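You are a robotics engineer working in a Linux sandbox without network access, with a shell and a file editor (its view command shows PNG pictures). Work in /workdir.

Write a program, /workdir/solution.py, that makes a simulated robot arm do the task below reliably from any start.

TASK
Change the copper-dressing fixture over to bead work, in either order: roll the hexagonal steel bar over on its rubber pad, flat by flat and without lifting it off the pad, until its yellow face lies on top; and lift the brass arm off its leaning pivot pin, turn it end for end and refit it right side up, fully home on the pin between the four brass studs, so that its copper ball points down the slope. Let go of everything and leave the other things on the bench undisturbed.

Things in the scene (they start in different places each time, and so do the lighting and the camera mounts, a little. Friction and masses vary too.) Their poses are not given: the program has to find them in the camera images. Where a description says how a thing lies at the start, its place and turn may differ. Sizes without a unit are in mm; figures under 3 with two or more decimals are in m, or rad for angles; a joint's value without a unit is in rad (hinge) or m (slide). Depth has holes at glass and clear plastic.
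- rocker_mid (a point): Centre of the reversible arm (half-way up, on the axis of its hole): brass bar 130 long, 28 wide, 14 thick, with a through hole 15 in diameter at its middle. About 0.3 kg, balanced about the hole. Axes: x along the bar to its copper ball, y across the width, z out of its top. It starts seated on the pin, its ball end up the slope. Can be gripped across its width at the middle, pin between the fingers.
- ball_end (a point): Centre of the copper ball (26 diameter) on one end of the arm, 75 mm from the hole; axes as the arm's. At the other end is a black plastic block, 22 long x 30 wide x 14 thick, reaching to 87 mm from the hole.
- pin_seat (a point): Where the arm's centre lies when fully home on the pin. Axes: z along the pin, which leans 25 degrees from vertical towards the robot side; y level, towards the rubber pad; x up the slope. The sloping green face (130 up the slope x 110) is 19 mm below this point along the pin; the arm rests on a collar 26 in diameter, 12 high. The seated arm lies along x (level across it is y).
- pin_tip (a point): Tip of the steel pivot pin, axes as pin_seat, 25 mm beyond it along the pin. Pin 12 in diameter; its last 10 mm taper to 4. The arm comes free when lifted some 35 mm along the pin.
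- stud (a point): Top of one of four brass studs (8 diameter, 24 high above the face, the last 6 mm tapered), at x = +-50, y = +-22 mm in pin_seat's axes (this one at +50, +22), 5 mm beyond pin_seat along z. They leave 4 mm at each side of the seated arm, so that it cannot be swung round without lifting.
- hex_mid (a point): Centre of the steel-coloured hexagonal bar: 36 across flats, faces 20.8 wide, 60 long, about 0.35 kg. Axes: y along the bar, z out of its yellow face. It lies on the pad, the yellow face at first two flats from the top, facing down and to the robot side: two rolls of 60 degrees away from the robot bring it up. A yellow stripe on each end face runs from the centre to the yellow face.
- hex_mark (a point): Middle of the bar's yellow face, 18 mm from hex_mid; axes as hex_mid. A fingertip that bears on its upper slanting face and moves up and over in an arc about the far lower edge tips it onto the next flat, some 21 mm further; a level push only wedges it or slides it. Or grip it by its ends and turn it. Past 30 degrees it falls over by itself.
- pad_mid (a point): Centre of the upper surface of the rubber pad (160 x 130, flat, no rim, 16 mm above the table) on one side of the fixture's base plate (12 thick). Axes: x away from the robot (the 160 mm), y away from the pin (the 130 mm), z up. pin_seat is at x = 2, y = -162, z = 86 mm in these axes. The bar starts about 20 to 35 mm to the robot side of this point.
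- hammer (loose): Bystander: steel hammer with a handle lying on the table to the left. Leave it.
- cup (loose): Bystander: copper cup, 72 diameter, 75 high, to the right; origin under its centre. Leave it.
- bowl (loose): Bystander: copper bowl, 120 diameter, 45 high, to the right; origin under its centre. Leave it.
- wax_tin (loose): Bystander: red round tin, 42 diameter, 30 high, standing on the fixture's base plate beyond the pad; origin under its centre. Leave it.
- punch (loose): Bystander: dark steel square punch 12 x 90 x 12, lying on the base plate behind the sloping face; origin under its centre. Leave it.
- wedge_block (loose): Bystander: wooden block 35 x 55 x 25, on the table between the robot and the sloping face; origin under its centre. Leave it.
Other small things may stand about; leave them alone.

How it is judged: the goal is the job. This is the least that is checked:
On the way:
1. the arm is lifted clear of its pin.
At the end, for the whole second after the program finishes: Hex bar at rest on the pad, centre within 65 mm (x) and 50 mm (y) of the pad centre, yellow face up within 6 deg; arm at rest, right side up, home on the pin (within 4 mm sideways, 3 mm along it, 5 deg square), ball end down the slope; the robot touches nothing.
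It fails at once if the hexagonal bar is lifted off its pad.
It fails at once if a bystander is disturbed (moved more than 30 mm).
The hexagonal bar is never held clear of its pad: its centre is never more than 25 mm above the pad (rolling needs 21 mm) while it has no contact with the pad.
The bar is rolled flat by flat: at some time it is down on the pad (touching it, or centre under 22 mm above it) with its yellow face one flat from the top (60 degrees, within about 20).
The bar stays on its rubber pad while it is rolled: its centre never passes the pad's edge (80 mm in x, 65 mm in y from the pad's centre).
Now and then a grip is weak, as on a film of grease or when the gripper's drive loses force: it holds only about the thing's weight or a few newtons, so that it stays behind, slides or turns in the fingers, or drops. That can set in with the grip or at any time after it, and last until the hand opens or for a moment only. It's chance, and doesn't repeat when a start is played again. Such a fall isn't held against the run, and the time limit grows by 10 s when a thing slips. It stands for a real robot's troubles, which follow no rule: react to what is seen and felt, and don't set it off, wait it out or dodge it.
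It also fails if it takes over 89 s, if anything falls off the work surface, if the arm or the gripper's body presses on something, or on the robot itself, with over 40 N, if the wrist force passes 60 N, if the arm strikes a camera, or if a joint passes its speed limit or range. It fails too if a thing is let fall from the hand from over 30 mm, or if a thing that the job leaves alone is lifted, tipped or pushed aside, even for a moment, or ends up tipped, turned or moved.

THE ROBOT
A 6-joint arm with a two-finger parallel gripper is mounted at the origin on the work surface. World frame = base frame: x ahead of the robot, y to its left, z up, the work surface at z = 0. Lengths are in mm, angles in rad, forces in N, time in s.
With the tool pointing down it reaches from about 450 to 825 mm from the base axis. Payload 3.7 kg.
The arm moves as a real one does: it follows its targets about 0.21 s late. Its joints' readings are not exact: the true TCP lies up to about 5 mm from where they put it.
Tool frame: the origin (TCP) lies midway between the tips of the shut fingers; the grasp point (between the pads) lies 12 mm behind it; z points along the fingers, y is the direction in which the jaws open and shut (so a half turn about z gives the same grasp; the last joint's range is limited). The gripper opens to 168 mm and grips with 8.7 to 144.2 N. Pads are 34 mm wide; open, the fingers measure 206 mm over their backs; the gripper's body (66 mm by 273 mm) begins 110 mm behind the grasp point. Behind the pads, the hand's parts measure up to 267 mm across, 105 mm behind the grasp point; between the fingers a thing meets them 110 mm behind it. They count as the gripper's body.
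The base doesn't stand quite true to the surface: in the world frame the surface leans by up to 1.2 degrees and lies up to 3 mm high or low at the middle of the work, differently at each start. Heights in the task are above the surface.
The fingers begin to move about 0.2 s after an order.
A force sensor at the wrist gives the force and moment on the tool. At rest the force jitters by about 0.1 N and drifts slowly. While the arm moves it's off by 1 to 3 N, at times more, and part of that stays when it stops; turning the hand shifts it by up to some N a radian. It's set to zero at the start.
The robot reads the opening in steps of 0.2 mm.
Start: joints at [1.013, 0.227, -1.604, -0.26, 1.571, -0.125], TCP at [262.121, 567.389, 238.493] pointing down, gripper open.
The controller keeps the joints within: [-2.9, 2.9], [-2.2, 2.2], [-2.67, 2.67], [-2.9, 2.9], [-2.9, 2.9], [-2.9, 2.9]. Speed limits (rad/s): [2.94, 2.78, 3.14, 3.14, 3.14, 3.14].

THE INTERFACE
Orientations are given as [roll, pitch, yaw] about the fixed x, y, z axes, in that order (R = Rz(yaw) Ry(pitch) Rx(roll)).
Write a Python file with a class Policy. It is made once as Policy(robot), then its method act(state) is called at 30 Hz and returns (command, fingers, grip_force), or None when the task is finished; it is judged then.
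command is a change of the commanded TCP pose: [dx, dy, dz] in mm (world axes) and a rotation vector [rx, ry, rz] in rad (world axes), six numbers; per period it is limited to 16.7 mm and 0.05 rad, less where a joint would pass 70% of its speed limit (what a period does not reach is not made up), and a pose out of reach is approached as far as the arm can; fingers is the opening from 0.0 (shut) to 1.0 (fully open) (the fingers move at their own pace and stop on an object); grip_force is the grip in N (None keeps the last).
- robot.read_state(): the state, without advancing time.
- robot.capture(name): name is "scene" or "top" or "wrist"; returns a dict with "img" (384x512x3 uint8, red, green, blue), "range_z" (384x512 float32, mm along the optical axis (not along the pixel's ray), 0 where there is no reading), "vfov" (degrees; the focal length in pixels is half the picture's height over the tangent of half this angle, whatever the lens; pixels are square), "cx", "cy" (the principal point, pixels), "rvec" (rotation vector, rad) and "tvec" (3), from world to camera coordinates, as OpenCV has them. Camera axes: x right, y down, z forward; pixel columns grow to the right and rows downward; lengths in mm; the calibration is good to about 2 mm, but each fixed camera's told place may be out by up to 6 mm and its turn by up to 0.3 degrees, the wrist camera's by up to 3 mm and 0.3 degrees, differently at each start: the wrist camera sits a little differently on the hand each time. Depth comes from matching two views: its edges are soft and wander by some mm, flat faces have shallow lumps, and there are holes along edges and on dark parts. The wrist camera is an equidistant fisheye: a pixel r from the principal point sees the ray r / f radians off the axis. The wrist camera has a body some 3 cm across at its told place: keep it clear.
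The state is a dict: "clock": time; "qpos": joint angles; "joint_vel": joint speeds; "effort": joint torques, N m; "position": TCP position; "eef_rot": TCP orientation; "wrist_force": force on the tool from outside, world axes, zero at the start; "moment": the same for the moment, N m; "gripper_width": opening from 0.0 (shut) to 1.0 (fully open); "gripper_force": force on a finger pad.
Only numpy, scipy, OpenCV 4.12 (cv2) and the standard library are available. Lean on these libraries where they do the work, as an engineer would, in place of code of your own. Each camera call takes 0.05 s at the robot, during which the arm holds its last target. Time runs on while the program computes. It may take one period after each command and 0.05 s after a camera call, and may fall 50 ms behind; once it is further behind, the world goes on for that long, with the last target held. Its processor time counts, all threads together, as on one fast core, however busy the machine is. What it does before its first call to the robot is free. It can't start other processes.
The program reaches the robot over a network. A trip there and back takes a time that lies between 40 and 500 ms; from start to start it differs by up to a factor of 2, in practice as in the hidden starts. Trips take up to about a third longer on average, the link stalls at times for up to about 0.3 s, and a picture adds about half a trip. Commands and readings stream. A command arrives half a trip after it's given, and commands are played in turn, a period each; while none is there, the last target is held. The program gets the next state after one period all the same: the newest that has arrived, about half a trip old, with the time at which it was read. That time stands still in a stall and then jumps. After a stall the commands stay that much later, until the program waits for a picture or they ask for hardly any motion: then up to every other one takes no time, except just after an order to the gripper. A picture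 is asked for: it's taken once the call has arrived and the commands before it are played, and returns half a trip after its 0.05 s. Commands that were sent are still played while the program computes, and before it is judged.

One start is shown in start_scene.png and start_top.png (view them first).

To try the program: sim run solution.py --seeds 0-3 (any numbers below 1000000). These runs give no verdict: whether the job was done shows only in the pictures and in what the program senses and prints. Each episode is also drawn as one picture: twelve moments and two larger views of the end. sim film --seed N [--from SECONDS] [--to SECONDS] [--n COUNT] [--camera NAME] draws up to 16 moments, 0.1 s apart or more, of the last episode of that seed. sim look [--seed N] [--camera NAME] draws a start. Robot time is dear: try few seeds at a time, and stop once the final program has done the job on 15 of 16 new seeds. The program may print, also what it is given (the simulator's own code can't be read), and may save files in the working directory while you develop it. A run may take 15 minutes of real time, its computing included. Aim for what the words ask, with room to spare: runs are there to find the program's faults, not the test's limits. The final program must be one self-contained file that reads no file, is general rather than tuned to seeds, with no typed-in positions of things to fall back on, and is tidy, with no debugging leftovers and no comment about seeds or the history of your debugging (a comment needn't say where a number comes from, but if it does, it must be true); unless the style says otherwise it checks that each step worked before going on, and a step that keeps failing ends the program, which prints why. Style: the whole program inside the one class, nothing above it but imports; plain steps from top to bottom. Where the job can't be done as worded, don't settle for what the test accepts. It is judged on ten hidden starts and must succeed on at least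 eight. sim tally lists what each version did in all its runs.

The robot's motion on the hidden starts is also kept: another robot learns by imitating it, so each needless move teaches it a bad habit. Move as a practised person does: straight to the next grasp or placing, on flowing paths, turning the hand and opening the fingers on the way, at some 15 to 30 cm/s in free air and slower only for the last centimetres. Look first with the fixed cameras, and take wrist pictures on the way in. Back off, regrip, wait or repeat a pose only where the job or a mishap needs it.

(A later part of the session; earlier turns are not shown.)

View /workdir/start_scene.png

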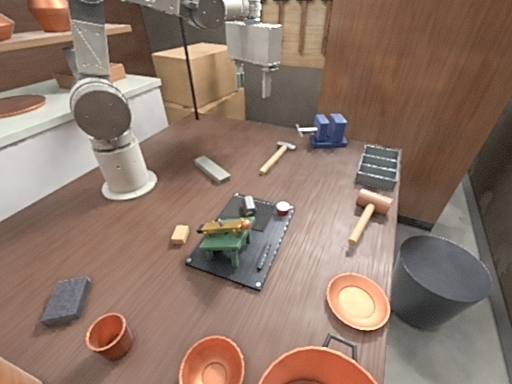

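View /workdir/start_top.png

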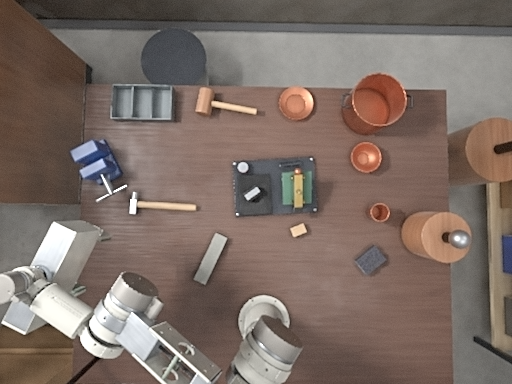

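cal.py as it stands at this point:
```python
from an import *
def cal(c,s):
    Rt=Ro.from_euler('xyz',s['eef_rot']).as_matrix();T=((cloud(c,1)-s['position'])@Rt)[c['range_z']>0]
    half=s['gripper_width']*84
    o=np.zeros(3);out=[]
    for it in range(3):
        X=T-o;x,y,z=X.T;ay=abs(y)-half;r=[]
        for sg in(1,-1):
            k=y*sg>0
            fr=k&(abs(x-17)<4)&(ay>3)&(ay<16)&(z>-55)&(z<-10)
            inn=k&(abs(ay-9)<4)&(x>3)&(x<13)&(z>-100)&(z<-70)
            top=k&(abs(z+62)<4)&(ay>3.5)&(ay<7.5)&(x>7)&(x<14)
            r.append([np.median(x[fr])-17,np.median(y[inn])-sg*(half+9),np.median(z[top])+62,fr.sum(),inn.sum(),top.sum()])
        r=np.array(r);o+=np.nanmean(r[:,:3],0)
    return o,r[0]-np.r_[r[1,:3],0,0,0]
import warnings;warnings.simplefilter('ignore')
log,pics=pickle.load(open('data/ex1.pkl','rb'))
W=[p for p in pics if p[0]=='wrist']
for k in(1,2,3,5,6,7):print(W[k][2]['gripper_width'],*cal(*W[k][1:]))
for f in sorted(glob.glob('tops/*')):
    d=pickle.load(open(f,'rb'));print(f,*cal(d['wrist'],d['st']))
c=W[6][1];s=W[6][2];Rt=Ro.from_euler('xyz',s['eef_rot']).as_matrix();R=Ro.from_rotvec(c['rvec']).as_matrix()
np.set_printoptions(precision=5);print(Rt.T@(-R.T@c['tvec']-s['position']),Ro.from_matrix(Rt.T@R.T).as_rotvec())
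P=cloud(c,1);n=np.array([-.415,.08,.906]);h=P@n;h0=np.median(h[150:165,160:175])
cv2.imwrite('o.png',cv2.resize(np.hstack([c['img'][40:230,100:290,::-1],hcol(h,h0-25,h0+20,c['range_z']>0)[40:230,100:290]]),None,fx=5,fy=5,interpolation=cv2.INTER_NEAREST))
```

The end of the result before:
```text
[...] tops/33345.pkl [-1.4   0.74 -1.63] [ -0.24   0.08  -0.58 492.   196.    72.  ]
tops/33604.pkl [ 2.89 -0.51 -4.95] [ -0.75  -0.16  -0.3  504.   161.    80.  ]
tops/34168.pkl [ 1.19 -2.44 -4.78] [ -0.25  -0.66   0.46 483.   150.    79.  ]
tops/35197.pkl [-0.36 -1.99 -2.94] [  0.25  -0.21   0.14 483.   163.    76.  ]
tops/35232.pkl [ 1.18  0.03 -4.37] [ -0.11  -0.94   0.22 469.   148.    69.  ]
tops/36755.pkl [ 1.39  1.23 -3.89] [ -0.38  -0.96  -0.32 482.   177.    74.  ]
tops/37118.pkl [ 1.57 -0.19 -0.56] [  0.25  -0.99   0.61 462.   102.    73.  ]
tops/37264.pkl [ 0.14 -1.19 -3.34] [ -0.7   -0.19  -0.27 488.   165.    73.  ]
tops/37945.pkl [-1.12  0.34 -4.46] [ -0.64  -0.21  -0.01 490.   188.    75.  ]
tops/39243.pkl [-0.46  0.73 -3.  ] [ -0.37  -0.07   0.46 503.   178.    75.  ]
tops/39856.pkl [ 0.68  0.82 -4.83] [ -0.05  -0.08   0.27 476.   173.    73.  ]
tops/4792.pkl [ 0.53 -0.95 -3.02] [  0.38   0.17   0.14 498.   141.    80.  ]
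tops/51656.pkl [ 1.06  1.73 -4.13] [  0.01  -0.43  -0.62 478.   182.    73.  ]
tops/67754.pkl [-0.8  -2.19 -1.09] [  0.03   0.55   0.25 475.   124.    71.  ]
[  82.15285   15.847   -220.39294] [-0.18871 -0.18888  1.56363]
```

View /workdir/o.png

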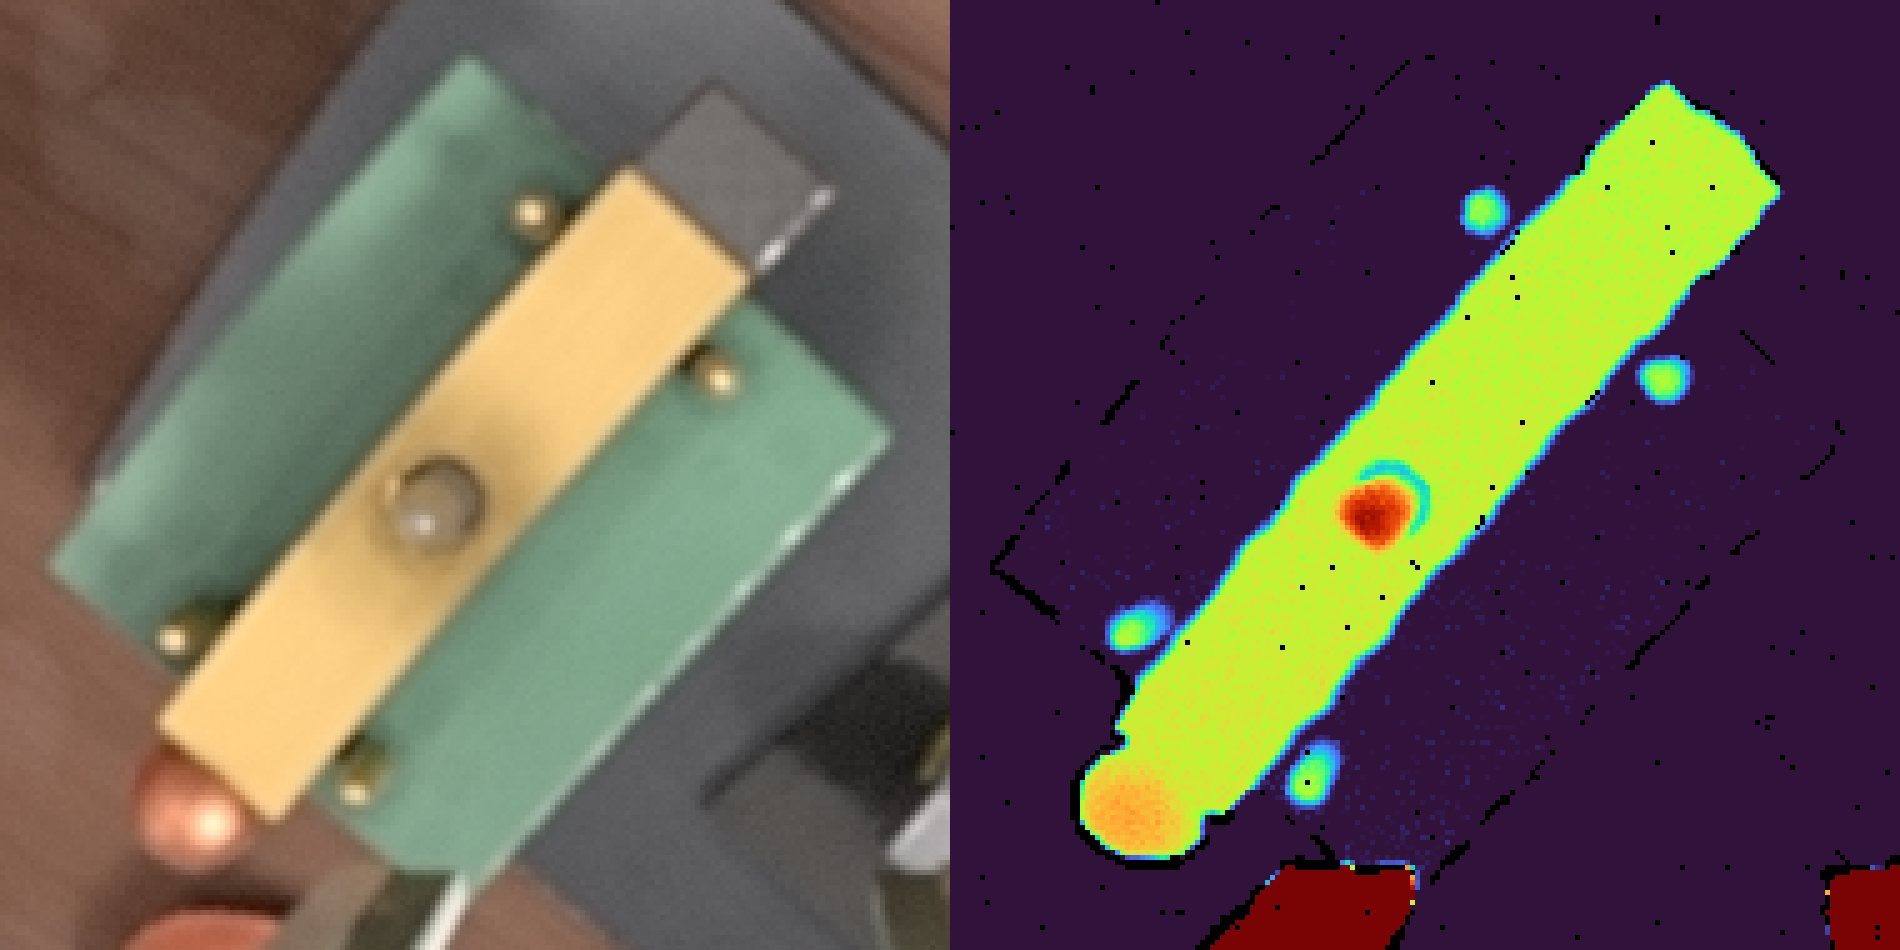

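```bash
cd /workdir; cat > solution.py <<'E'
import itertools
from types import SimpleNamespace

import cv2
import numpy as np
from scipy.interpolate import interp1d
from scipy.ndimage import gaussian_filter1d
from scipy.optimize import least_squares
from scipy.spatial.transform import Rotation
from scipy.special import expit


class Policy:
    """Rolls the hexagonal bar yellow face up, then turns the brass arm end for end.

    Poses are 4 x 4 matrices, lengths mm, angles rad. The steps are generators
    that yield one command per control period.
    """

    class Failure(Exception):
        """A step that cannot be done."""

    # The robot.
    RATE = 30
    FULL_OPENING = 168.0
    FINGER_FRONT = 17.0         # the fingers' faces on the camera's side, in tool x
    FINGER_INSIDE = 9.0         # thickness of a pad
    PAD_LENGTH = 65.4
    SHOULDER, UPPER_ARM, FOREARM = 309.6, 334.6, 325.7
    WRIST_LINK, WRIST_OFFSET, TOOL_LENGTH = 230.2, 78.0, 313.4

    # The fixture.
    SLOPE = np.radians(25)
    SEAT_IN_PAD = (2.0, -162.0, 86.0)
    SEAT_ABOVE_FACE = 19.0
    FACE_SIZE = (130.0, 110.0)
    PAD_SIZE = (160.0, 130.0)
    ARM_SIZE = (130.0, 28.0)
    ARM_TOP = 7.0
    BAR_LENGTH, BAR_FLAT, BAR_SIDE = 60.0, 18.0, 20.8

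    # The way of working.
    FREE_SPEED = 280.0
    LIFT = 43.0
    GRIP = 20.0                 # low enough to slip before the wrist is overloaded
    BAR_ROOM = np.array([57.0, 43.0])

    def __init__(self, robot):
        self.robot = robot
        self.opening = self.FULL_OPENING
        self.rays = {}
        self.steps = self.job()

    def act(self, state):
        self.state = state
        try:
            return next(self.steps, None)
        except self.Failure as why:
            print(f"Stopped: {why}")
            return None

    # ---------------------------------------------------------------- the job

    def job(self):
        self.calibrate_wrist_camera()
        bar = self.survey()
        self.target = self.hand()
        yield from self.roll_bar(bar)
        yield from self.reverse_arm()
        print("Done: yellow face up, arm home with its ball down the slope.")

    def roll_bar(self, bar):
        """Tip the bar away from the robot, a flat at a time, until yellow is on top."""
        yield from self.move([(self.pushing(bar, -45, 75), self.FREE_SPEED)], opening=8)
        view = self.look("wrist")
        self.pad = self.fit_face(view, self.pad, self.PAD_SIZE, view.valid, step=2)
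        if self.pad is None:
            raise self.Failure("the rubber pad is not where the top camera saw it")
        for _ in range(8):
            bar = self.find_bar(view)
            rolls = self.rolls_left(view, bar)
            end = self.within(self.pad, (bar @ self.pose(x=rolls * self.BAR_SIDE))[:3, 3])
            if np.any(abs(end[:2]) > self.BAR_ROOM):
                yield from self.make_room(bar, end[:2])
            elif rolls:
                yield from self.tip_bar(bar, last=rolls == 1)
            else:
                return
            view = self.look("wrist")
        raise self.Failure("the bar keeps failing to roll yellow face up")

    def pushing(self, bar, x, z):
        """Hand pose with the fingers' front faces x beyond the bar's centre, their
        tips z above the pad, and the wide body leaning clear of the fixture."""
        return bar @ self.pose(x=x - self.FINGER_FRONT, z=z, roll=np.pi - 0.07)

    def tip_bar(self, bar, last):
        """Push the bar's near edge up and over its far lower edge. The fingers rise
        a little faster than the edge does, so that friction helps and cannot wedge."""
        side, radius = self.BAR_SIDE, 2 * self.BAR_FLAT
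        path = []
        if self.within(bar, self.target[:3, 3])[2] > 20:
            path.append((self.pushing(bar, -side - 8, 24), 150))
        path.append((self.pushing(bar, -side - 4, 6), 70))
        for turn in np.radians(np.linspace(0, 40, 6)):
            angle = np.pi / 6 + turn
            path.append((self.pushing(bar, side / 2 - radius * np.cos(angle),
                                      radius * np.sin(angle) - 11 + 8 * turn), 40))
        if last:
            path.append((self.pushing(bar, -12, 70), 100))
        else:
            path += [(self.pushing(bar, -7, 24), 40), (self.pushing(bar, -7, 8), 60)]
        if not (yield from self.move(path, guard=20)):
            yield from self.move([(self.pushing(bar, -45, 60), 100)])
        yield from self.hold(0.15)

    def make_room(self, bar, end):
        """Slide the bar along the pad by its ends, so that its rolls end well on the pad."""
        room = self.BAR_ROOM - 10
        moved = bar.copy()
        moved[:3, 3] += self.pad[:3, :2] @ (np.clip(end, -room, room) - end)
        above, grip = self.pose(z=52, roll=np.pi), self.pose(z=19, roll=np.pi)
        wide = self.BAR_LENGTH + 20
        yield from self.move([(self.target @ self.pose(z=min(0, self.within(bar, self.target[:3, 3])[2] - 52)), 150),
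                              (bar @ above, 150)], opening=wide)
        yield from self.await_opening(wide - 4)
        if (yield from self.move([(bar @ grip, 80)], guard=20)):
            if (yield from self.close_on(self.BAR_LENGTH)):
                yield from self.move([(moved @ grip, 60)], guard=25)
                bar = moved
            yield from self.release(wide)
        yield from self.move([(self.target @ self.pose(z=-32), 120),
                              (self.pushing(bar, -35, 58), 120)])
        self.opening = 8
        yield from self.hold(0.3)

    def reverse_arm(self):
        """Turn the arm on its pin until it is home with the ball down the slope."""
        self.seat = self.pad @ self.pose(*self.SEAT_IN_PAD, pitch=-self.SLOPE)
        arm = self.seat
        grasp, _ = self.plan_turn(arm, margin=0.04)
        hover = self.hovering(arm @ grasp)
        over = self.target.copy()
        over[:3, 3] = 0.7 * self.target[:3, 3] + 0.3 * hover[:3, 3]
        over[2, 3] = hover[2, 3] - 10
        yield from self.move([(over, self.FREE_SPEED), (hover, self.FREE_SPEED)], opening=42)
        for _ in range(6):
            view = self.look("wrist")
            self.find_seat(view)
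            arm = self.find_arm(view, arm)
            if arm is None:
                raise self.Failure("the brass arm is lost")
            if self.is_home(arm):
                return
            arm = yield from self.turn_arm(arm)
        raise self.Failure("the arm keeps failing to go home on its pin")

    def turn_arm(self, arm):
        """Lift the arm off, turn it and refit it. Returns where it should now lie."""
        grasp, turns = self.plan_turn(arm)
        hand = arm @ grasp
        yield from self.move([(hand @ self.pose(z=-28), 150), (hand, 70)], guard=25)
        if (yield from self.close_on(self.ARM_SIZE[1])):
            lifted = [self.seat @ self.pose(z=self.LIFT, yaw=turn) for turn in turns]
            clear = arm.copy()
            clear[:3, 3] += self.LIFT * self.seat[:3, 2]
            yield from self.move([(clear @ grasp, 80)] + [(p @ grasp, 150) for p in lifted[1:]])
            view = self.look("wrist")
            held = self.find_arm(view, view.hand @ np.linalg.inv(grasp))
            grasp = np.linalg.inv(held) @ view.hand
            arm = self.seat @ self.pose(yaw=turns[-1])
            yield from self.move([(self.pose_along(arm, 36) @ grasp, 40),
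                                  (self.pose_along(arm, 20) @ grasp, 30),
                                  (self.pose_along(arm, 0.5) @ grasp, 40)], guard=25)
            yield from self.hold(0.2)
        yield from self.release(42)
        path = [(self.target @ self.pose(z=-30), 120)]
        if not self.is_home(arm):
            grasp, _ = self.plan_turn(arm, margin=0.04)
        path.append((self.hovering(arm @ grasp), 200))
        yield from self.move(path)
        return arm

    def pose_along(self, arm, z):
        return arm @ self.pose(z=z)

    def hovering(self, hand):
        return hand @ self.pose(x=-10, z=-65)

    def is_home(self, arm):
        error = np.linalg.inv(self.seat @ self.pose(yaw=np.pi)) @ arm
        return (np.hypot(*error[:2, 3]) < 3.5 and abs(error[2, 3]) < 2
                and Rotation.from_matrix(error[:3, :3]).magnitude() < np.radians(4))

    # --------------------------------------------------------------- planning

    def plan_turn(self, arm, margin=0.0):
        """Choose the grasp (hand in the arm's axes) and the angles about the pin to
        carry the arm through. Where the last joint or the elbow lacks the range for
        the whole turn, the arm is first refitted crosswise, between the studs."""
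        wrist = self.joints(self.describe(self.target))[5]
        plans = self.ways_to_turn(arm, np.pi, margin)
        if not plans:
            for across in (np.pi / 2, -np.pi / 2):
                rest = self.ways_to_turn(self.seat @ self.pose(yaw=across), np.pi, 0.08)
                for plan in self.ways_to_turn(arm, across, margin) if rest else []:
                    plan.cost += min(r.cost + abs(r.first - plan.last) for r in rest)
                    plans.append(plan)
        if not plans:
            raise self.Failure("no grasp of the brass arm is within the joints' ranges")
        best = min(plans, key=lambda plan: plan.cost + abs(plan.first - wrist))
        return best.grasp, best.turns

    def ways_to_turn(self, arm, goal, margin):
        """All grasps and senses of turning that bring the arm to the goal angle."""
        along = self.seat[:3, :3].T @ arm[:3, 0]
        start = np.arctan2(along[1], along[0])
        ahead = (goal - start) % (2 * np.pi)
        ways = []
        for sweep in (ahead, ahead - 2 * np.pi):
            if abs(sweep) > 1.1 * np.pi:
                continue
            turns = start + np.linspace(0, sweep, 9)
            carried = np.array([arm @ self.pose(z=65), arm]
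                               + [self.seat @ self.pose(z=self.LIFT, yaw=t) for t in turns]
                               + [self.seat @ self.pose(z=z, yaw=goal) for z in (0, 65)])
            for lean, flip in itertools.product(np.radians(range(-28, 29, 7)), (0, np.pi)):
                grasp = self.pose(pitch=lean) @ self.pose(z=7 * abs(lean) - 9, roll=np.pi, yaw=flip)
                q = self.joints(self.describe(carried @ grasp))
                if (np.all(q[:, 2] > margin / 2 - 2.64) and np.all(abs(q[:, 5]) < 2.87 - margin)
                        and np.all(abs(np.diff(q[:, 5])) < np.pi)):
                    ways.append(SimpleNamespace(grasp=grasp, turns=turns, first=q[1, 5], last=q[-2, 5],
                                                cost=abs(sweep) + 3 * abs(lean)))
        return ways

    # ------------------------------------------------------------- perception

    def look(self, name):
        """Take a picture; returns its colours and its rays and points in the world."""
        shot = self.robot.capture(name)
        depth = shot["range_z"]
        if name not in self.rays:
            focal = depth.shape[0] / 2 / np.tan(np.radians(shot["vfov"]) / 2)
            row, col = np.indices(depth.shape)
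            x, y = (col - shot["cx"]) / focal, (row - shot["cy"]) / focal
            off_axis = np.hypot(x, y) + 1e-9
            stretch = np.tan(off_axis) / off_axis if name == "wrist" else 1.0
            self.rays[name] = np.dstack([x * stretch, y * stretch, np.ones_like(x)]).astype(np.float32)
        camera = np.eye(4)
        camera[:3, :3] = Rotation.from_rotvec(shot["rvec"]).as_matrix().T
        camera[:3, 3] = -camera[:3, :3] @ shot["tvec"]
        hand = None
        if name == "wrist":
            if self.told_mount is None:
                self.told_mount = self.mount = np.linalg.inv(self.hand()) @ camera
            hand = camera @ np.linalg.inv(self.told_mount)
            camera = hand @ self.mount
        hue, saturation, value = cv2.split(cv2.cvtColor(shot["img"], cv2.COLOR_RGB2HSV))
        return SimpleNamespace(
            camera=camera, hand=hand, rays=self.rays[name], valid=depth > 0,
            points=self.rays[name] * depth[..., None], saturation=saturation,
            green=(hue > 50) & (hue < 90) & (saturation > 30),
            yellow=(hue > 14) & (hue < 36) & (saturation > 70) & (value > 40))

    def cloud(self, view, frame):
        """The picture's points in the axes of a frame."""
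        return cv2.transform(view.points, (np.linalg.inv(frame) @ view.camera)[:3])

    def calibrate_wrist_camera(self):
        """Correct the camera's told place by where it sees the open fingers."""
        self.told_mount = None
        view = self.look("wrist")
        points = self.cloud(view, view.hand)[view.valid]
        points = points[np.all(abs(points - (0, 0, -55)) < (30, 115, 55), axis=1)]
        error = np.zeros(3)
        for _ in range(3):
            x, y, z = (points - error).T
            out = abs(y) - self.state["gripper_width"] * self.FULL_OPENING / 2
            front = (abs(x - self.FINGER_FRONT) < 5) & (out > 3) & (out < 16) & (z > -55) & (z < -10)
            inside = (abs(out - self.FINGER_INSIDE) < 4) & (x > 3) & (x < 13) & (z > -100) & (z < -73)
            pad_end = (abs(z + self.PAD_LENGTH) < 5) & (out > 3.5) & (out < 7.5) & (x > 7) & (x < 14)
            for finger in (y > 0, y < 0):
                for axis, (face, off) in enumerate([(front, x - self.FINGER_FRONT),
                                                    (inside, np.sign(y) * (out - self.FINGER_INSIDE)),
                                                    (pad_end, z + self.PAD_LENGTH)]):
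                    if np.any(face & finger):
                        error[axis] += np.median(off[face & finger]) / 2
        self.mount = self.pose(*-error) @ self.told_mount

    def survey(self):
        """Find the fixture by its green face in the top picture; returns the bar's pose."""
        view = self.look("top")
        points = self.cloud(view, np.eye(4))
        green = view.green & view.valid & (abs(points[..., 2] - 85) < 50)
        count, labels, stats, _ = cv2.connectedComponentsWithStats(
            cv2.dilate(green.astype(np.uint8), np.ones((15, 15), np.uint8)))
        if count < 2:
            raise self.Failure("the green face is not in the top picture")
        face = points[green & (labels == 1 + np.argmax(stats[1:, cv2.CC_STAT_AREA]))]
        centre, _, angle = cv2.minAreaRect(face[:, :2].copy())
        level = self.pose(*centre, yaw=np.radians((angle + 45) % 90 - 45))
        x, _, z = self.within(level, face).T
        middle = level @ self.pose(z=np.median(z - x * np.tan(self.SLOPE)), pitch=-self.SLOPE)
        seat = middle @ self.pose(z=self.SEAT_ABOVE_FACE)
        self.pad = seat @ np.linalg.inv(self.pose(*self.SEAT_IN_PAD, pitch=-self.SLOPE))
        return self.find_bar(view)

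    def find_bar(self, view):
        """Pose of the bar: on the pad under its centre, x across it away from the robot."""
        points = self.cloud(view, self.pad)
        x, y, z = cv2.split(points)
        raised = view.valid & (abs(x) < 90) & (abs(y) < 80) & (z > 12) & (z < 46)
        if view.hand is not None:
            x_hand, y_hand, z_hand = cv2.split(self.cloud(view, view.hand))
            raised &= (x_hand > self.FINGER_FRONT + 2) | (z_hand > 4)
        count, labels, stats, _ = cv2.connectedComponentsWithStats((raised & (z > 30)).astype(np.uint8))
        if count < 2:
            raise self.Failure("the hexagonal bar is not on its pad")
        top = points[labels == 1 + np.argmax(stats[1:, cv2.CC_STAT_AREA])][:, :2]
        axis = np.linalg.eigh(np.cov(top.T))[1][:, 1]
        guess = [*top.mean(axis=0), np.arctan(-axis[0] / axis[1])]
        points = points[raised]
        near = abs(self.within(self.pose(*guess[:2], yaw=guess[2]), points)[:, :2]) < (26, 36)
        points = self.thinned(points[near.all(axis=1)], 800)

        def distance(fit):
            x, y, z = self.within(self.pose(*fit[:2], self.BAR_FLAT, yaw=fit[2]), points).T
            flats = np.maximum(abs(z), abs(x) * np.sqrt(3) / 2 + abs(z) / 2)
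            return np.maximum(flats - self.BAR_FLAT, abs(y) - self.BAR_LENGTH / 2)

        x, y, yaw = least_squares(distance, guess, loss="cauchy", x_scale=(1, 1, 0.03), max_nfev=12).x
        return self.pad @ self.pose(x, y, yaw=yaw)

    def rolls_left(self, view, bar):
        """How many flats the yellow face is from the top, rolling away from the robot."""
        x, y, z = self.cloud(view, bar @ self.pose(z=self.BAR_FLAT))[view.yellow & view.valid].T
        on_bar = (np.hypot(x, z) < 24) & (abs(y) < 26) & (z > -3)
        flats = np.round(np.arctan2(-x[on_bar], z[on_bar]) / (np.pi / 3)).astype(int) % 6
        counts = np.bincount(flats, minlength=6)[[0, 1, 5]]
        return (0, 1, 5)[np.argmax(counts)] if counts.max() > 100 else 2

    def find_seat(self, view):
        face = self.fit_face(view, self.seat @ self.pose(z=-self.SEAT_ABOVE_FACE), self.FACE_SIZE, view.green)
        if face is not None:
            self.seat = face @ self.pose(z=self.SEAT_ABOVE_FACE)

    def find_arm(self, view, guess):
        """Pose of the brass arm near the guess, or None if it is not there."""
        top = self.fit_face(view, guess @ self.pose(z=self.ARM_TOP), self.ARM_SIZE, view.yellow)
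        if top is None:
            return None
        x, y, z = cv2.split(self.cloud(view, top))
        ends = view.valid & (abs(abs(x) - 77) < 8) & (abs(y) < 8) & (abs(z - 2) < 7)
        ball_ahead = np.sum((view.saturation[ends] > 60) == (x[ends] > 0)) >= ends.sum() / 2
        return top @ self.pose(z=-self.ARM_TOP, yaw=0 if ball_ahead else np.pi)

    def fit_face(self, view, face, size, colour, step=4):
        """Refine the pose of a flat rectangle: its plane from depth, its outline from
        where its colour ends or the surface steps down. None if it does not match."""
        half = np.array(size) / 2
        points = self.cloud(view, face)[colour & view.valid]
        points = self.thinned(points[np.all(abs(points) < (*half + 4, 20), axis=1)], 600)
        if len(points) < 100:
            return None
        a, b, c = least_squares(lambda p: points[:, :2] @ p[:2] + p[2] - points[:, 2],
                                [0, 0, np.median(points[:, 2])], loss="cauchy", f_scale=0.5,
                                x_scale=(0.02, 0.02, 1), max_nfev=15).x
        face = face @ self.pose(z=c, roll=np.arctan(b), pitch=-np.arctan(a))

        height = self.cloud(view, face)[..., 2]
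        hidden = cv2.dilate((view.valid & (height > 4)).astype(np.uint8), np.ones((5, 5), np.uint8))
        camera = np.linalg.inv(face) @ view.camera
        rays = cv2.transform(view.rays, camera[:3, :3])
        with np.errstate(divide="ignore", invalid="ignore"):
            reach = -np.float32(camera[2, 3]) / rays[..., 2]
            u, v = (np.float32(camera[i, 3]) + reach * rays[..., i] for i in (0, 1))
        seen = view.valid & (hidden == 0) & (reach > 0) & (abs(u) < half[0] + 25) & (abs(v) < half[1] + 25)
        pixels = np.column_stack([u[seen], v[seen], (colour & (height > -step))[seen]])

        def inside(fit, pixels):
            cos, sin = np.cos(fit[2]), np.sin(fit[2])
            u, v = pixels[:, 0] - fit[0], pixels[:, 1] - fit[1]
            return np.minimum(half[0] - abs(cos * u + sin * v), half[1] - abs(cos * v - sin * u))

        fit = np.zeros(3)
        for blur, band in ((3.0, 18.0), (0.6, 3.0)):
            edge = self.thinned(pixels[abs(inside(fit, pixels)) < band], 2500)
            if len(edge) < 100:
                return None
            fit = least_squares(lambda f: expit(inside(f, edge) / blur) - edge[:, 2], fit,
                                x_scale=(1, 1, 0.02), max_nfev=12).x
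        if np.mean((inside(fit, edge) > 0) == edge[:, 2]) < 0.75:
            return None
        return face @ self.pose(fit[0], fit[1], yaw=fit[2])

    @staticmethod
    def thinned(rows, count):
        return rows[np.random.default_rng(0).permutation(len(rows))[:count]]

    # ----------------------------------------------------------------- motion

    def move(self, path, opening=None, guard=None):
        """Flow through a list of (pose, speed). Returns False if it had to stop
        because the wrist force changed by more than guard."""
        if opening is not None:
            self.opening = opening
        knots = self.describe(np.array([self.target] + [pose for pose, _ in path]))
        route = interp1d(range(len(knots)), knots, axis=0)(np.linspace(0, len(path), 8 * len(path) + 1))
        poses = self.poses(route)
        turned = Rotation.from_matrix(poses[1:, :3, :3] @ poses[:-1, :3, :3].transpose(0, 2, 1)).magnitude()
        travelled = np.linalg.norm(np.diff(route[:, :3], axis=0), axis=1)
        swung = np.nan_to_num(abs(np.diff(self.joints(route), axis=0))).max(axis=1)
        spans = np.max([travelled / np.repeat([speed for _, speed in path], 8), turned / 1.4, swung / 1.7], axis=0)
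        times = np.r_[0, np.cumsum(spans + 1e-4)]
        ticks = np.arange(-4, times[-1] * self.RATE + 5) / self.RATE
        route = interp1d(times, route, axis=0)(np.clip(ticks, 0, times[-1]))
        route = gaussian_filter1d(route, 2, axis=0, mode="nearest", radius=4)
        rest = self.state["wrist_force"]
        for pose in self.poses(route[1:]):
            if guard and np.linalg.norm(self.state["wrist_force"] - rest) > guard:
                yield from self.move([(self.hand(), 150)])
                return False
            yield self.command(pose)
        return True

    def command(self, pose):
        shift = pose[:3, 3] - self.target[:3, 3]
        turn = Rotation.from_matrix(pose[:3, :3] @ self.target[:3, :3].T).as_rotvec()
        self.target = pose
        return np.r_[shift, turn], self.opening / self.FULL_OPENING, self.GRIP

    def hold(self, seconds):
        for _ in range(round(seconds * self.RATE)):
            yield self.command(self.target)

    def width(self):
        return self.state["gripper_width"] * self.FULL_OPENING

    def close_on(self, width):
        """Shut the fingers; True once they bear on something of this width."""
        self.opening = 0
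        for _ in range(2 * self.RATE):
            yield self.command(self.target)
            if self.width() < width - 6:
                return False
            if self.width() < width + 2 and self.state["gripper_force"] > self.GRIP / 2:
                return True
        return abs(self.width() - width) < 4

    def release(self, opening):
        self.opening = opening
        yield from self.await_opening(opening - 10)

    def await_opening(self, width):
        for _ in range(3 * self.RATE):
            if self.width() > width:
                return
            yield self.command(self.target)
        raise self.Failure("the fingers do not open")

    # --------------------------------------------------------------- geometry

    @staticmethod
    def pose(x=0.0, y=0.0, z=0.0, roll=0.0, pitch=0.0, yaw=0.0):
        pose = np.eye(4)
        pose[:3, :3] = Rotation.from_euler("xyz", [roll, pitch, yaw]).as_matrix()
        pose[:3, 3] = x, y, z
        return pose

    @staticmethod
    def within(frame, points):
        return (points - frame[:3, 3]) @ frame[:3, :3]

    def hand(self):
        return self.pose(*self.state["position"], *self.state["eef_rot"])

    def wrist_axes(self, position, direction):
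        """The base joint's angle, the wrist's centre and the fifth joint's axis."""
        centre = position - self.TOOL_LENGTH * direction
        x, y = centre[..., 0], centre[..., 1]
        base = np.arctan2(y, x) - np.arcsin(self.WRIST_OFFSET / np.hypot(x, y))
        axis = np.cross(direction, np.stack([-np.sin(base), np.cos(base), 0 * base], axis=-1))
        return base, centre, axis / np.linalg.norm(axis, axis=-1, keepdims=True)

    def describe(self, poses):
        """Hand poses as position, pointing direction and last joint's angle:
        numbers that can be interpolated without leaving that joint's range."""
        _, _, axis = self.wrist_axes(poses[..., :3, 3], poses[..., :3, 2])
        last = np.arctan2(-np.sum(poses[..., :3, 1] * axis, -1), np.sum(poses[..., :3, 0] * axis, -1))
        return np.concatenate([poses[..., :3, 3], poses[..., :3, 2], last[..., None]], axis=-1)

    def poses(self, described):
        """The inverse of describe, for a list."""
        position, last = described[:, :3], described[:, 6:]
        z = described[:, 3:6] / np.linalg.norm(described[:, 3:6], axis=1, keepdims=True)
        _, _, axis = self.wrist_axes(position, z)
        x = np.cos(last) * axis + np.sin(last) * np.cross(z, axis)
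        poses = np.tile(np.eye(4), (len(described), 1, 1))
        poses[:, :3] = np.stack([x, np.cross(z, x), z, position], axis=-1)
        return poses

    def joints(self, described):
        """Joint angles for described poses; NaN where they are out of reach."""
        direction = described[..., 3:6]
        base, centre, axis = self.wrist_axes(described[..., :3], direction)
        outward = np.stack([np.cos(base), np.sin(base), 0 * base], axis=-1)
        fourth = centre - self.WRIST_LINK * axis
        out, up = np.sum(fourth * outward, -1), fourth[..., 2] - self.SHOULDER
        a, b = self.UPPER_ARM, self.FOREARM
        with np.errstate(invalid="ignore"):
            bend = np.arccos((out ** 2 + up ** 2 - a ** 2 - b ** 2) / (2 * a * b))
        shoulder = np.arctan2(out, up) - np.arctan2(b * np.sin(bend), a + b * np.cos(bend))
        wrist = np.arctan2(np.sum(axis * outward, -1), axis[..., 2]) - shoulder - bend
        sideways = np.arccos(direction[..., 0] * np.sin(base) - direction[..., 1] * np.cos(base))
        return np.stack([base, shoulder, -bend, wrist, sideways, described[..., 6]], axis=-1)
E
cat > devtail.py <<'E'

import pickle, time
Base = Policy
class Spy:
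    def __init__(s, r, pol): s.r=r; s.pics=[]; s.pol=pol
    def capture(s, n):
        c=s.r.capture(n); s.pics.append((n,c,s.r.read_state())); return c
    def read_state(s): return s.r.read_state()
class Policy(Base):
    def __init__(s, robot):
        s.spy=Spy(robot,s); s.log=[]; s.ev=[]
        super().__init__(s.spy)
    def say(s,*a):
        print(f"{s.state['clock']:.1f}",*a)
    def fmt(s,f,p):
        if p is None: return None
        e=np.linalg.inv(f)@p
        return f"{np.round(e[:3,3],1)} {np.round(Rotation.from_matrix(e[:3,:3]).as_euler('xyz',degrees=True),1)}"
    def act(s, st):
        try: c=super().act(st)
        except Exception:
            import traceback; print(traceback.format_exc()); c=None
        s.log.append(dict(st,target=getattr(s,'target',None),opening=s.opening,seat=getattr(s,'seat',None)))
        if c is None:
            n=int(abs([p for p in s.spy.pics if p[0]=='top'][0][1]['tvec'][2])*1000)%100000
            print('log',n); pickle.dump((s.log,s.spy.pics,s.ev),open(f'/workdir/logs/{n}.pkl','wb'))
        return c
    def find_bar(s,v):
        b=super().find_bar(v); s.say('bar',s.fmt(s.pad,b), 'rolls', s.rolls_left(v,b) if v.hand is not None else ''); return b
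    def find_seat(s,v):
        o=s.seat; r=super().find_seat(v); s.say('seat moved',s.fmt(o,s.seat)); return r
    def find_arm(s,v,g,*a,**k):
        r=super().find_arm(v,g,*a,**k); s.ev.append((len(s.spy.pics)-1,g,r,s.seat)); s.say('arm: on seat',s.fmt(s.seat,r),' vs guess',s.fmt(g,r)); return r
    def plan_turn(s,*a,**k):
        r=super().plan_turn(*a,**k); s.say('plan',s.fmt(np.eye(4),r[0]),np.degrees(r[1][[0,-1]]).round()); return r
    def move(s,*a,**k):
        r=yield from super().move(*a,**k)
        if not r: s.say('GUARD',s.state['wrist_force'].round(1),round(s.width(),1))
        return r
    def close_on(s,w):
        t=s.state['clock']; r=yield from super().close_on(w); s.say('closed',r,round(s.width(),1),round(s.state['gripper_force'],1),round(s.state['clock']-t,2)); return r
E
mkdir -p logs; cat > mk.sh <<'E'
cat solution.py devtail.py > dev.py
E
sh mk.sh; cat > off.py <<'E'
import pickle,glob,time,numpy as np
from solution import Policy
np.set_printoptions(precision=1,suppress=True,linewidth=170)
from scipy.spatial.transform import Rotation as Ro
def fmt(f,p):
    if p is None: return None
    e=np.linalg.inv(f)@p
    return f"{np.round(e[:3,3],1)} {np.round(Ro.from_matrix(e[:3,:3]).as_euler('xyz',degrees=True),1)}"
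class R:
    def __init__(s,d):s.d=d
    def capture(s,n):return s.d[n]
def start(d):
    p=Policy(R(d));p.state=d['st'];p.calibrate_wrist_camera();b=p.survey();p.target=p.hand();return p,b
if __name__=='__main__':
  for f in sorted(glob.glob('tops/*')):
    t=time.process_time();p,b=start(pickle.load(open(f,'rb')));t1=time.process_time()
    p.seat=p.pad@p.pose(*p.SEAT_IN_PAD,pitch=-p.SLOPE);p.target=p.pushing(b,0,70);arm=p.seat;o=[]
    for k in range(2):
        g,tu=p.plan_turn(arm,.04);o+=[fmt(np.eye(4),g)[-20:],np.degrees(tu[[0,-1]])];arm=p.seat@p.pose(yaw=tu[-1]);p.target=arm@g
        if p.is_home(arm):break
    print(f[5:-4],p.seat[:3,3],fmt(p.pad,b),*o,round(t1-t,2),round(time.process_time()-t1,2))
  d=pickle.load(open('tops/11256.pkl','rb'));p,b=start(d);pad0=p.pad
  log,pics=pickle.load(open('data/ex1.pkl','rb'));W=[c for n,c,s in pics if n=='wrist']
  for k in range(7):
    d['wrist']=W[k];t=time.process_time();v=p.look('wrist');p.pad=p.fit_face(v,pad0,p.PAD_SIZE,v.valid,step=2);print(k,'pad',fmt(pad0,p.pad),time.process_time()-t)
    if p.pad is None:p.pad=pad0
    t=time.process_time();b=p.find_bar(v);print('  bar',fmt(pad0,b),p.rolls_left(v,b),time.process_time()-t)
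    t=time.process_time();s0=p.seat=pad0@p.pose(*p.SEAT_IN_PAD,pitch=-p.SLOPE);print('  seat from pad',fmt(s0,p.pad@p.pose(*p.SEAT_IN_PAD,pitch=-p.SLOPE)));p.find_seat(v);print('  seat',fmt(s0,p.seat),'arm',fmt(p.seat,p.find_arm(v,p.seat)),time.process_time()-t)
E
OMP_NUM_THREADS=1 OPENBLAS_NUM_THREADS=1 python3 off.py
```

```text
11256 [ 612.4 -149.9  107.1] [ 1.6 -3.8  0. ] [0.  0.  9.9] 9.] [180.   0.   0.] [-0. 90.] 9.] [180.   0. 180.] [ 90. 180.] 0.2 0.09
20284 [514.4 -74.5 102.2] [-15.7  15.6   0. ] [  0.    0.  -14.8] .9] [180.  28.   0.] [-0. 90.] . ] [180.  21. 180.] [ 90. 180.] 0.28 0.04
23455 [594.2  56.5 100.2] [-14.2  19.4   0. ] [ 0.   0.  -4.9] 9.] [180.   0.   0.] [-0. 90.] 9.] [180.   0. 180.] [ 90. 180.] 0.21 0.07
Traceback (most recent call last):
  File "/workdir/off.py", line 19, in <module>
    g,tu=p.plan_turn(arm,.04);o+=[fmt(np.eye(4),g)[-20:],np.degrees(tu[[0,-1]])];arm=p.seat@p.pose(yaw=tu[-1]);p.target=arm@g
         ~~~~~~~~~~~^^^^^^^^^
  File "/workdir/solution.py", line 210, in plan_turn
    raise self.Failure("no grasp of the brass arm is within the joints' ranges")
solution.Policy.Failure: no grasp of the brass arm is within the joints' ranges
```

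```bash
cd /workdir; cat > tab.py <<'E'
from off import *
np.set_printoptions(precision=2,suppress=True,linewidth=190)
for f in('25647','31774','37264','37945'):
    p,b=start(pickle.load(open(f'tops/{f}.pkl','rb')));seat=p.pad@p.pose(*p.SEAT_IN_PAD,pitch=-p.SLOPE);print(f,seat[:3,3])
    for h in(0,43):
      for lean in (0,14,28,40):
        g=p.pose(pitch=np.radians(lean))@p.pose(z=-6,roll=np.pi)
        q=p.joints(p.describe(np.array([seat@p.pose(z=h,yaw=t)@g for t in np.radians(range(-180,180,30))])))
        print(h,lean,q[:,2])
E
python3 tab.py
```

```text
25647 [484.31  91.17 100.86]
0 0 [-2.65 -2.65 -2.65 -2.65 -2.65 -2.65 -2.65 -2.65 -2.65 -2.65 -2.65 -2.65]
0 14 [-2.63 -2.65 -2.7  -2.72 -2.66 -2.56 -2.49 -2.46 -2.48 -2.55 -2.6  -2.62]
0 28 [-2.41 -2.47 -2.63 -2.74 -2.6  -2.38 -2.22 -2.17 -2.23 -2.39 -2.53 -2.48]
0 40 [-2.15 -2.24 -2.51 -2.74 -2.48 -2.17 -1.96 -1.88 -1.96 -2.19 -2.45 -2.29]
43 0 [-2.71 -2.71 -2.71 -2.71 -2.71 -2.71 -2.71 -2.71 -2.71 -2.71 -2.71 -2.71]
43 14 [-2.74 -2.77 -2.81 -2.79 -2.7  -2.58 -2.5  -2.47 -2.5  -2.58 -2.67 -2.72]
43 28 [-2.55 -2.6  -2.76 -2.83 -2.62 -2.38 -2.22 -2.16 -2.22 -2.4  -2.6  -2.61]
43 40 [-2.29 -2.38 -2.66 -2.83 -2.49 -2.17 -1.95 -1.87 -1.95 -2.19 -2.52 -2.44]
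31774 [482.99 -34.38 107.97]
0 0 [-2.73 -2.73 -2.73 -2.73 -2.73 -2.73 -2.73 -2.73 -2.73 -2.73 -2.73 -2.73]
0 14 [-2.71 -2.76 -2.77 -2.71 -2.61 -2.54 -2.52 -2.56 -2.63 -2.69 -2.7  -2.7 ]
0 28 [-2.5  -2.65 -2.79 -2.62 -2.4  -2.26 -2.24 -2.32 -2.48 -2.62 -2.58 -2.49]
0 40 [-2.24 -2.49 -2.77 -2.46 -2.16 -1.99 -1.95 -2.07 -2.3  -2.54 -2.43 -2.24]
43 0 [-2.78 -2.78 -2.78 -2.78 -2.78 -2.78 -2.78 -2.78 -2.78 -2.78 -2.78 -2.78]
43 14 [-2.84 -2.88 -2.85 -2.74 -2.62 -2.55 -2.53 -2.57 -2.66 -2.75 -2.8  -2.82]
43 28 [-2.64 -2.81 -2.87 -2.62 -2.39 -2.25 -2.23 -2.32 -2.5  -2.69 -2.71 -2.62]
43 40 [-2.39 -2.67 -2.84 -2.44 -2.14 -1.98 -1.95 -2.07 -2.32 -2.61 -2.57 -2.39]
37264 [492.54 -24.46 104.09]
0 0 [-2.7 -2.7 -2.7 -2.7 -2.7 -2.7 -2.7 -2.7 -2.7 -2.7 -2.7 -2.7]
0 14 [-2.7  -2.74 -2.74 -2.66 -2.57 -2.51 -2.5  -2.54 -2.61 -2.67 -2.68 -2.68]
0 28 [-2.49 -2.65 -2.74 -2.54 -2.34 -2.22 -2.21 -2.31 -2.48 -2.6  -2.55 -2.47]
0 40 [-2.24 -2.52 -2.7  -2.36 -2.08 -1.93 -1.93 -2.08 -2.33 -2.54 -2.38 -2.22]
43 0 [-2.75 -2.75 -2.75 -2.75 -2.75 -2.75 -2.75 -2.75 -2.75 -2.75 -2.75 -2.75]
43 14 [-2.82 -2.85 -2.81 -2.69 -2.58 -2.51 -2.51 -2.56 -2.65 -2.74 -2.79 -2.8 ]
43 28 [-2.64 -2.81 -2.81 -2.54 -2.33 -2.21 -2.21 -2.32 -2.51 -2.69 -2.68 -2.61]
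43 40 [-2.39 -2.71 -2.74 -2.35 -2.07 -1.93 -1.93 -2.08 -2.35 -2.62 -2.52 -2.37]
37945 [ 479.45 -148.77   99.31]
0 0 [-2.67 -2.67 -2.67 -2.67 -2.67 -2.67 -2.67 -2.67 -2.67 -2.67 -2.67 -2.67]
0 14 [-2.66 -2.7  -2.7  -2.64 -2.55 -2.48 -2.47 -2.52 -2.58 -2.64 -2.65 -2.64]
0 28 [-2.46 -2.61 -2.71 -2.53 -2.32 -2.2  -2.19 -2.29 -2.45 -2.57 -2.52 -2.44]
0 40 [-2.21 -2.47 -2.68 -2.36 -2.07 -1.92 -1.91 -2.05 -2.3  -2.5  -2.35 -2.2 ]
43 0 [-2.73 -2.73 -2.73 -2.73 -2.73 -2.73 -2.73 -2.73 -2.73 -2.73 -2.73 -2.73]
43 14 [-2.79 -2.81 -2.78 -2.68 -2.56 -2.5  -2.49 -2.54 -2.63 -2.71 -2.75 -2.76]
43 28 [-2.6  -2.77 -2.79 -2.54 -2.32 -2.2  -2.19 -2.3  -2.49 -2.65 -2.65 -2.58]
43 40 [-2.36 -2.65 -2.74 -2.35 -2.06 -1.91 -1.91 -2.05 -2.32 -2.59 -2.49 -2.34]
```

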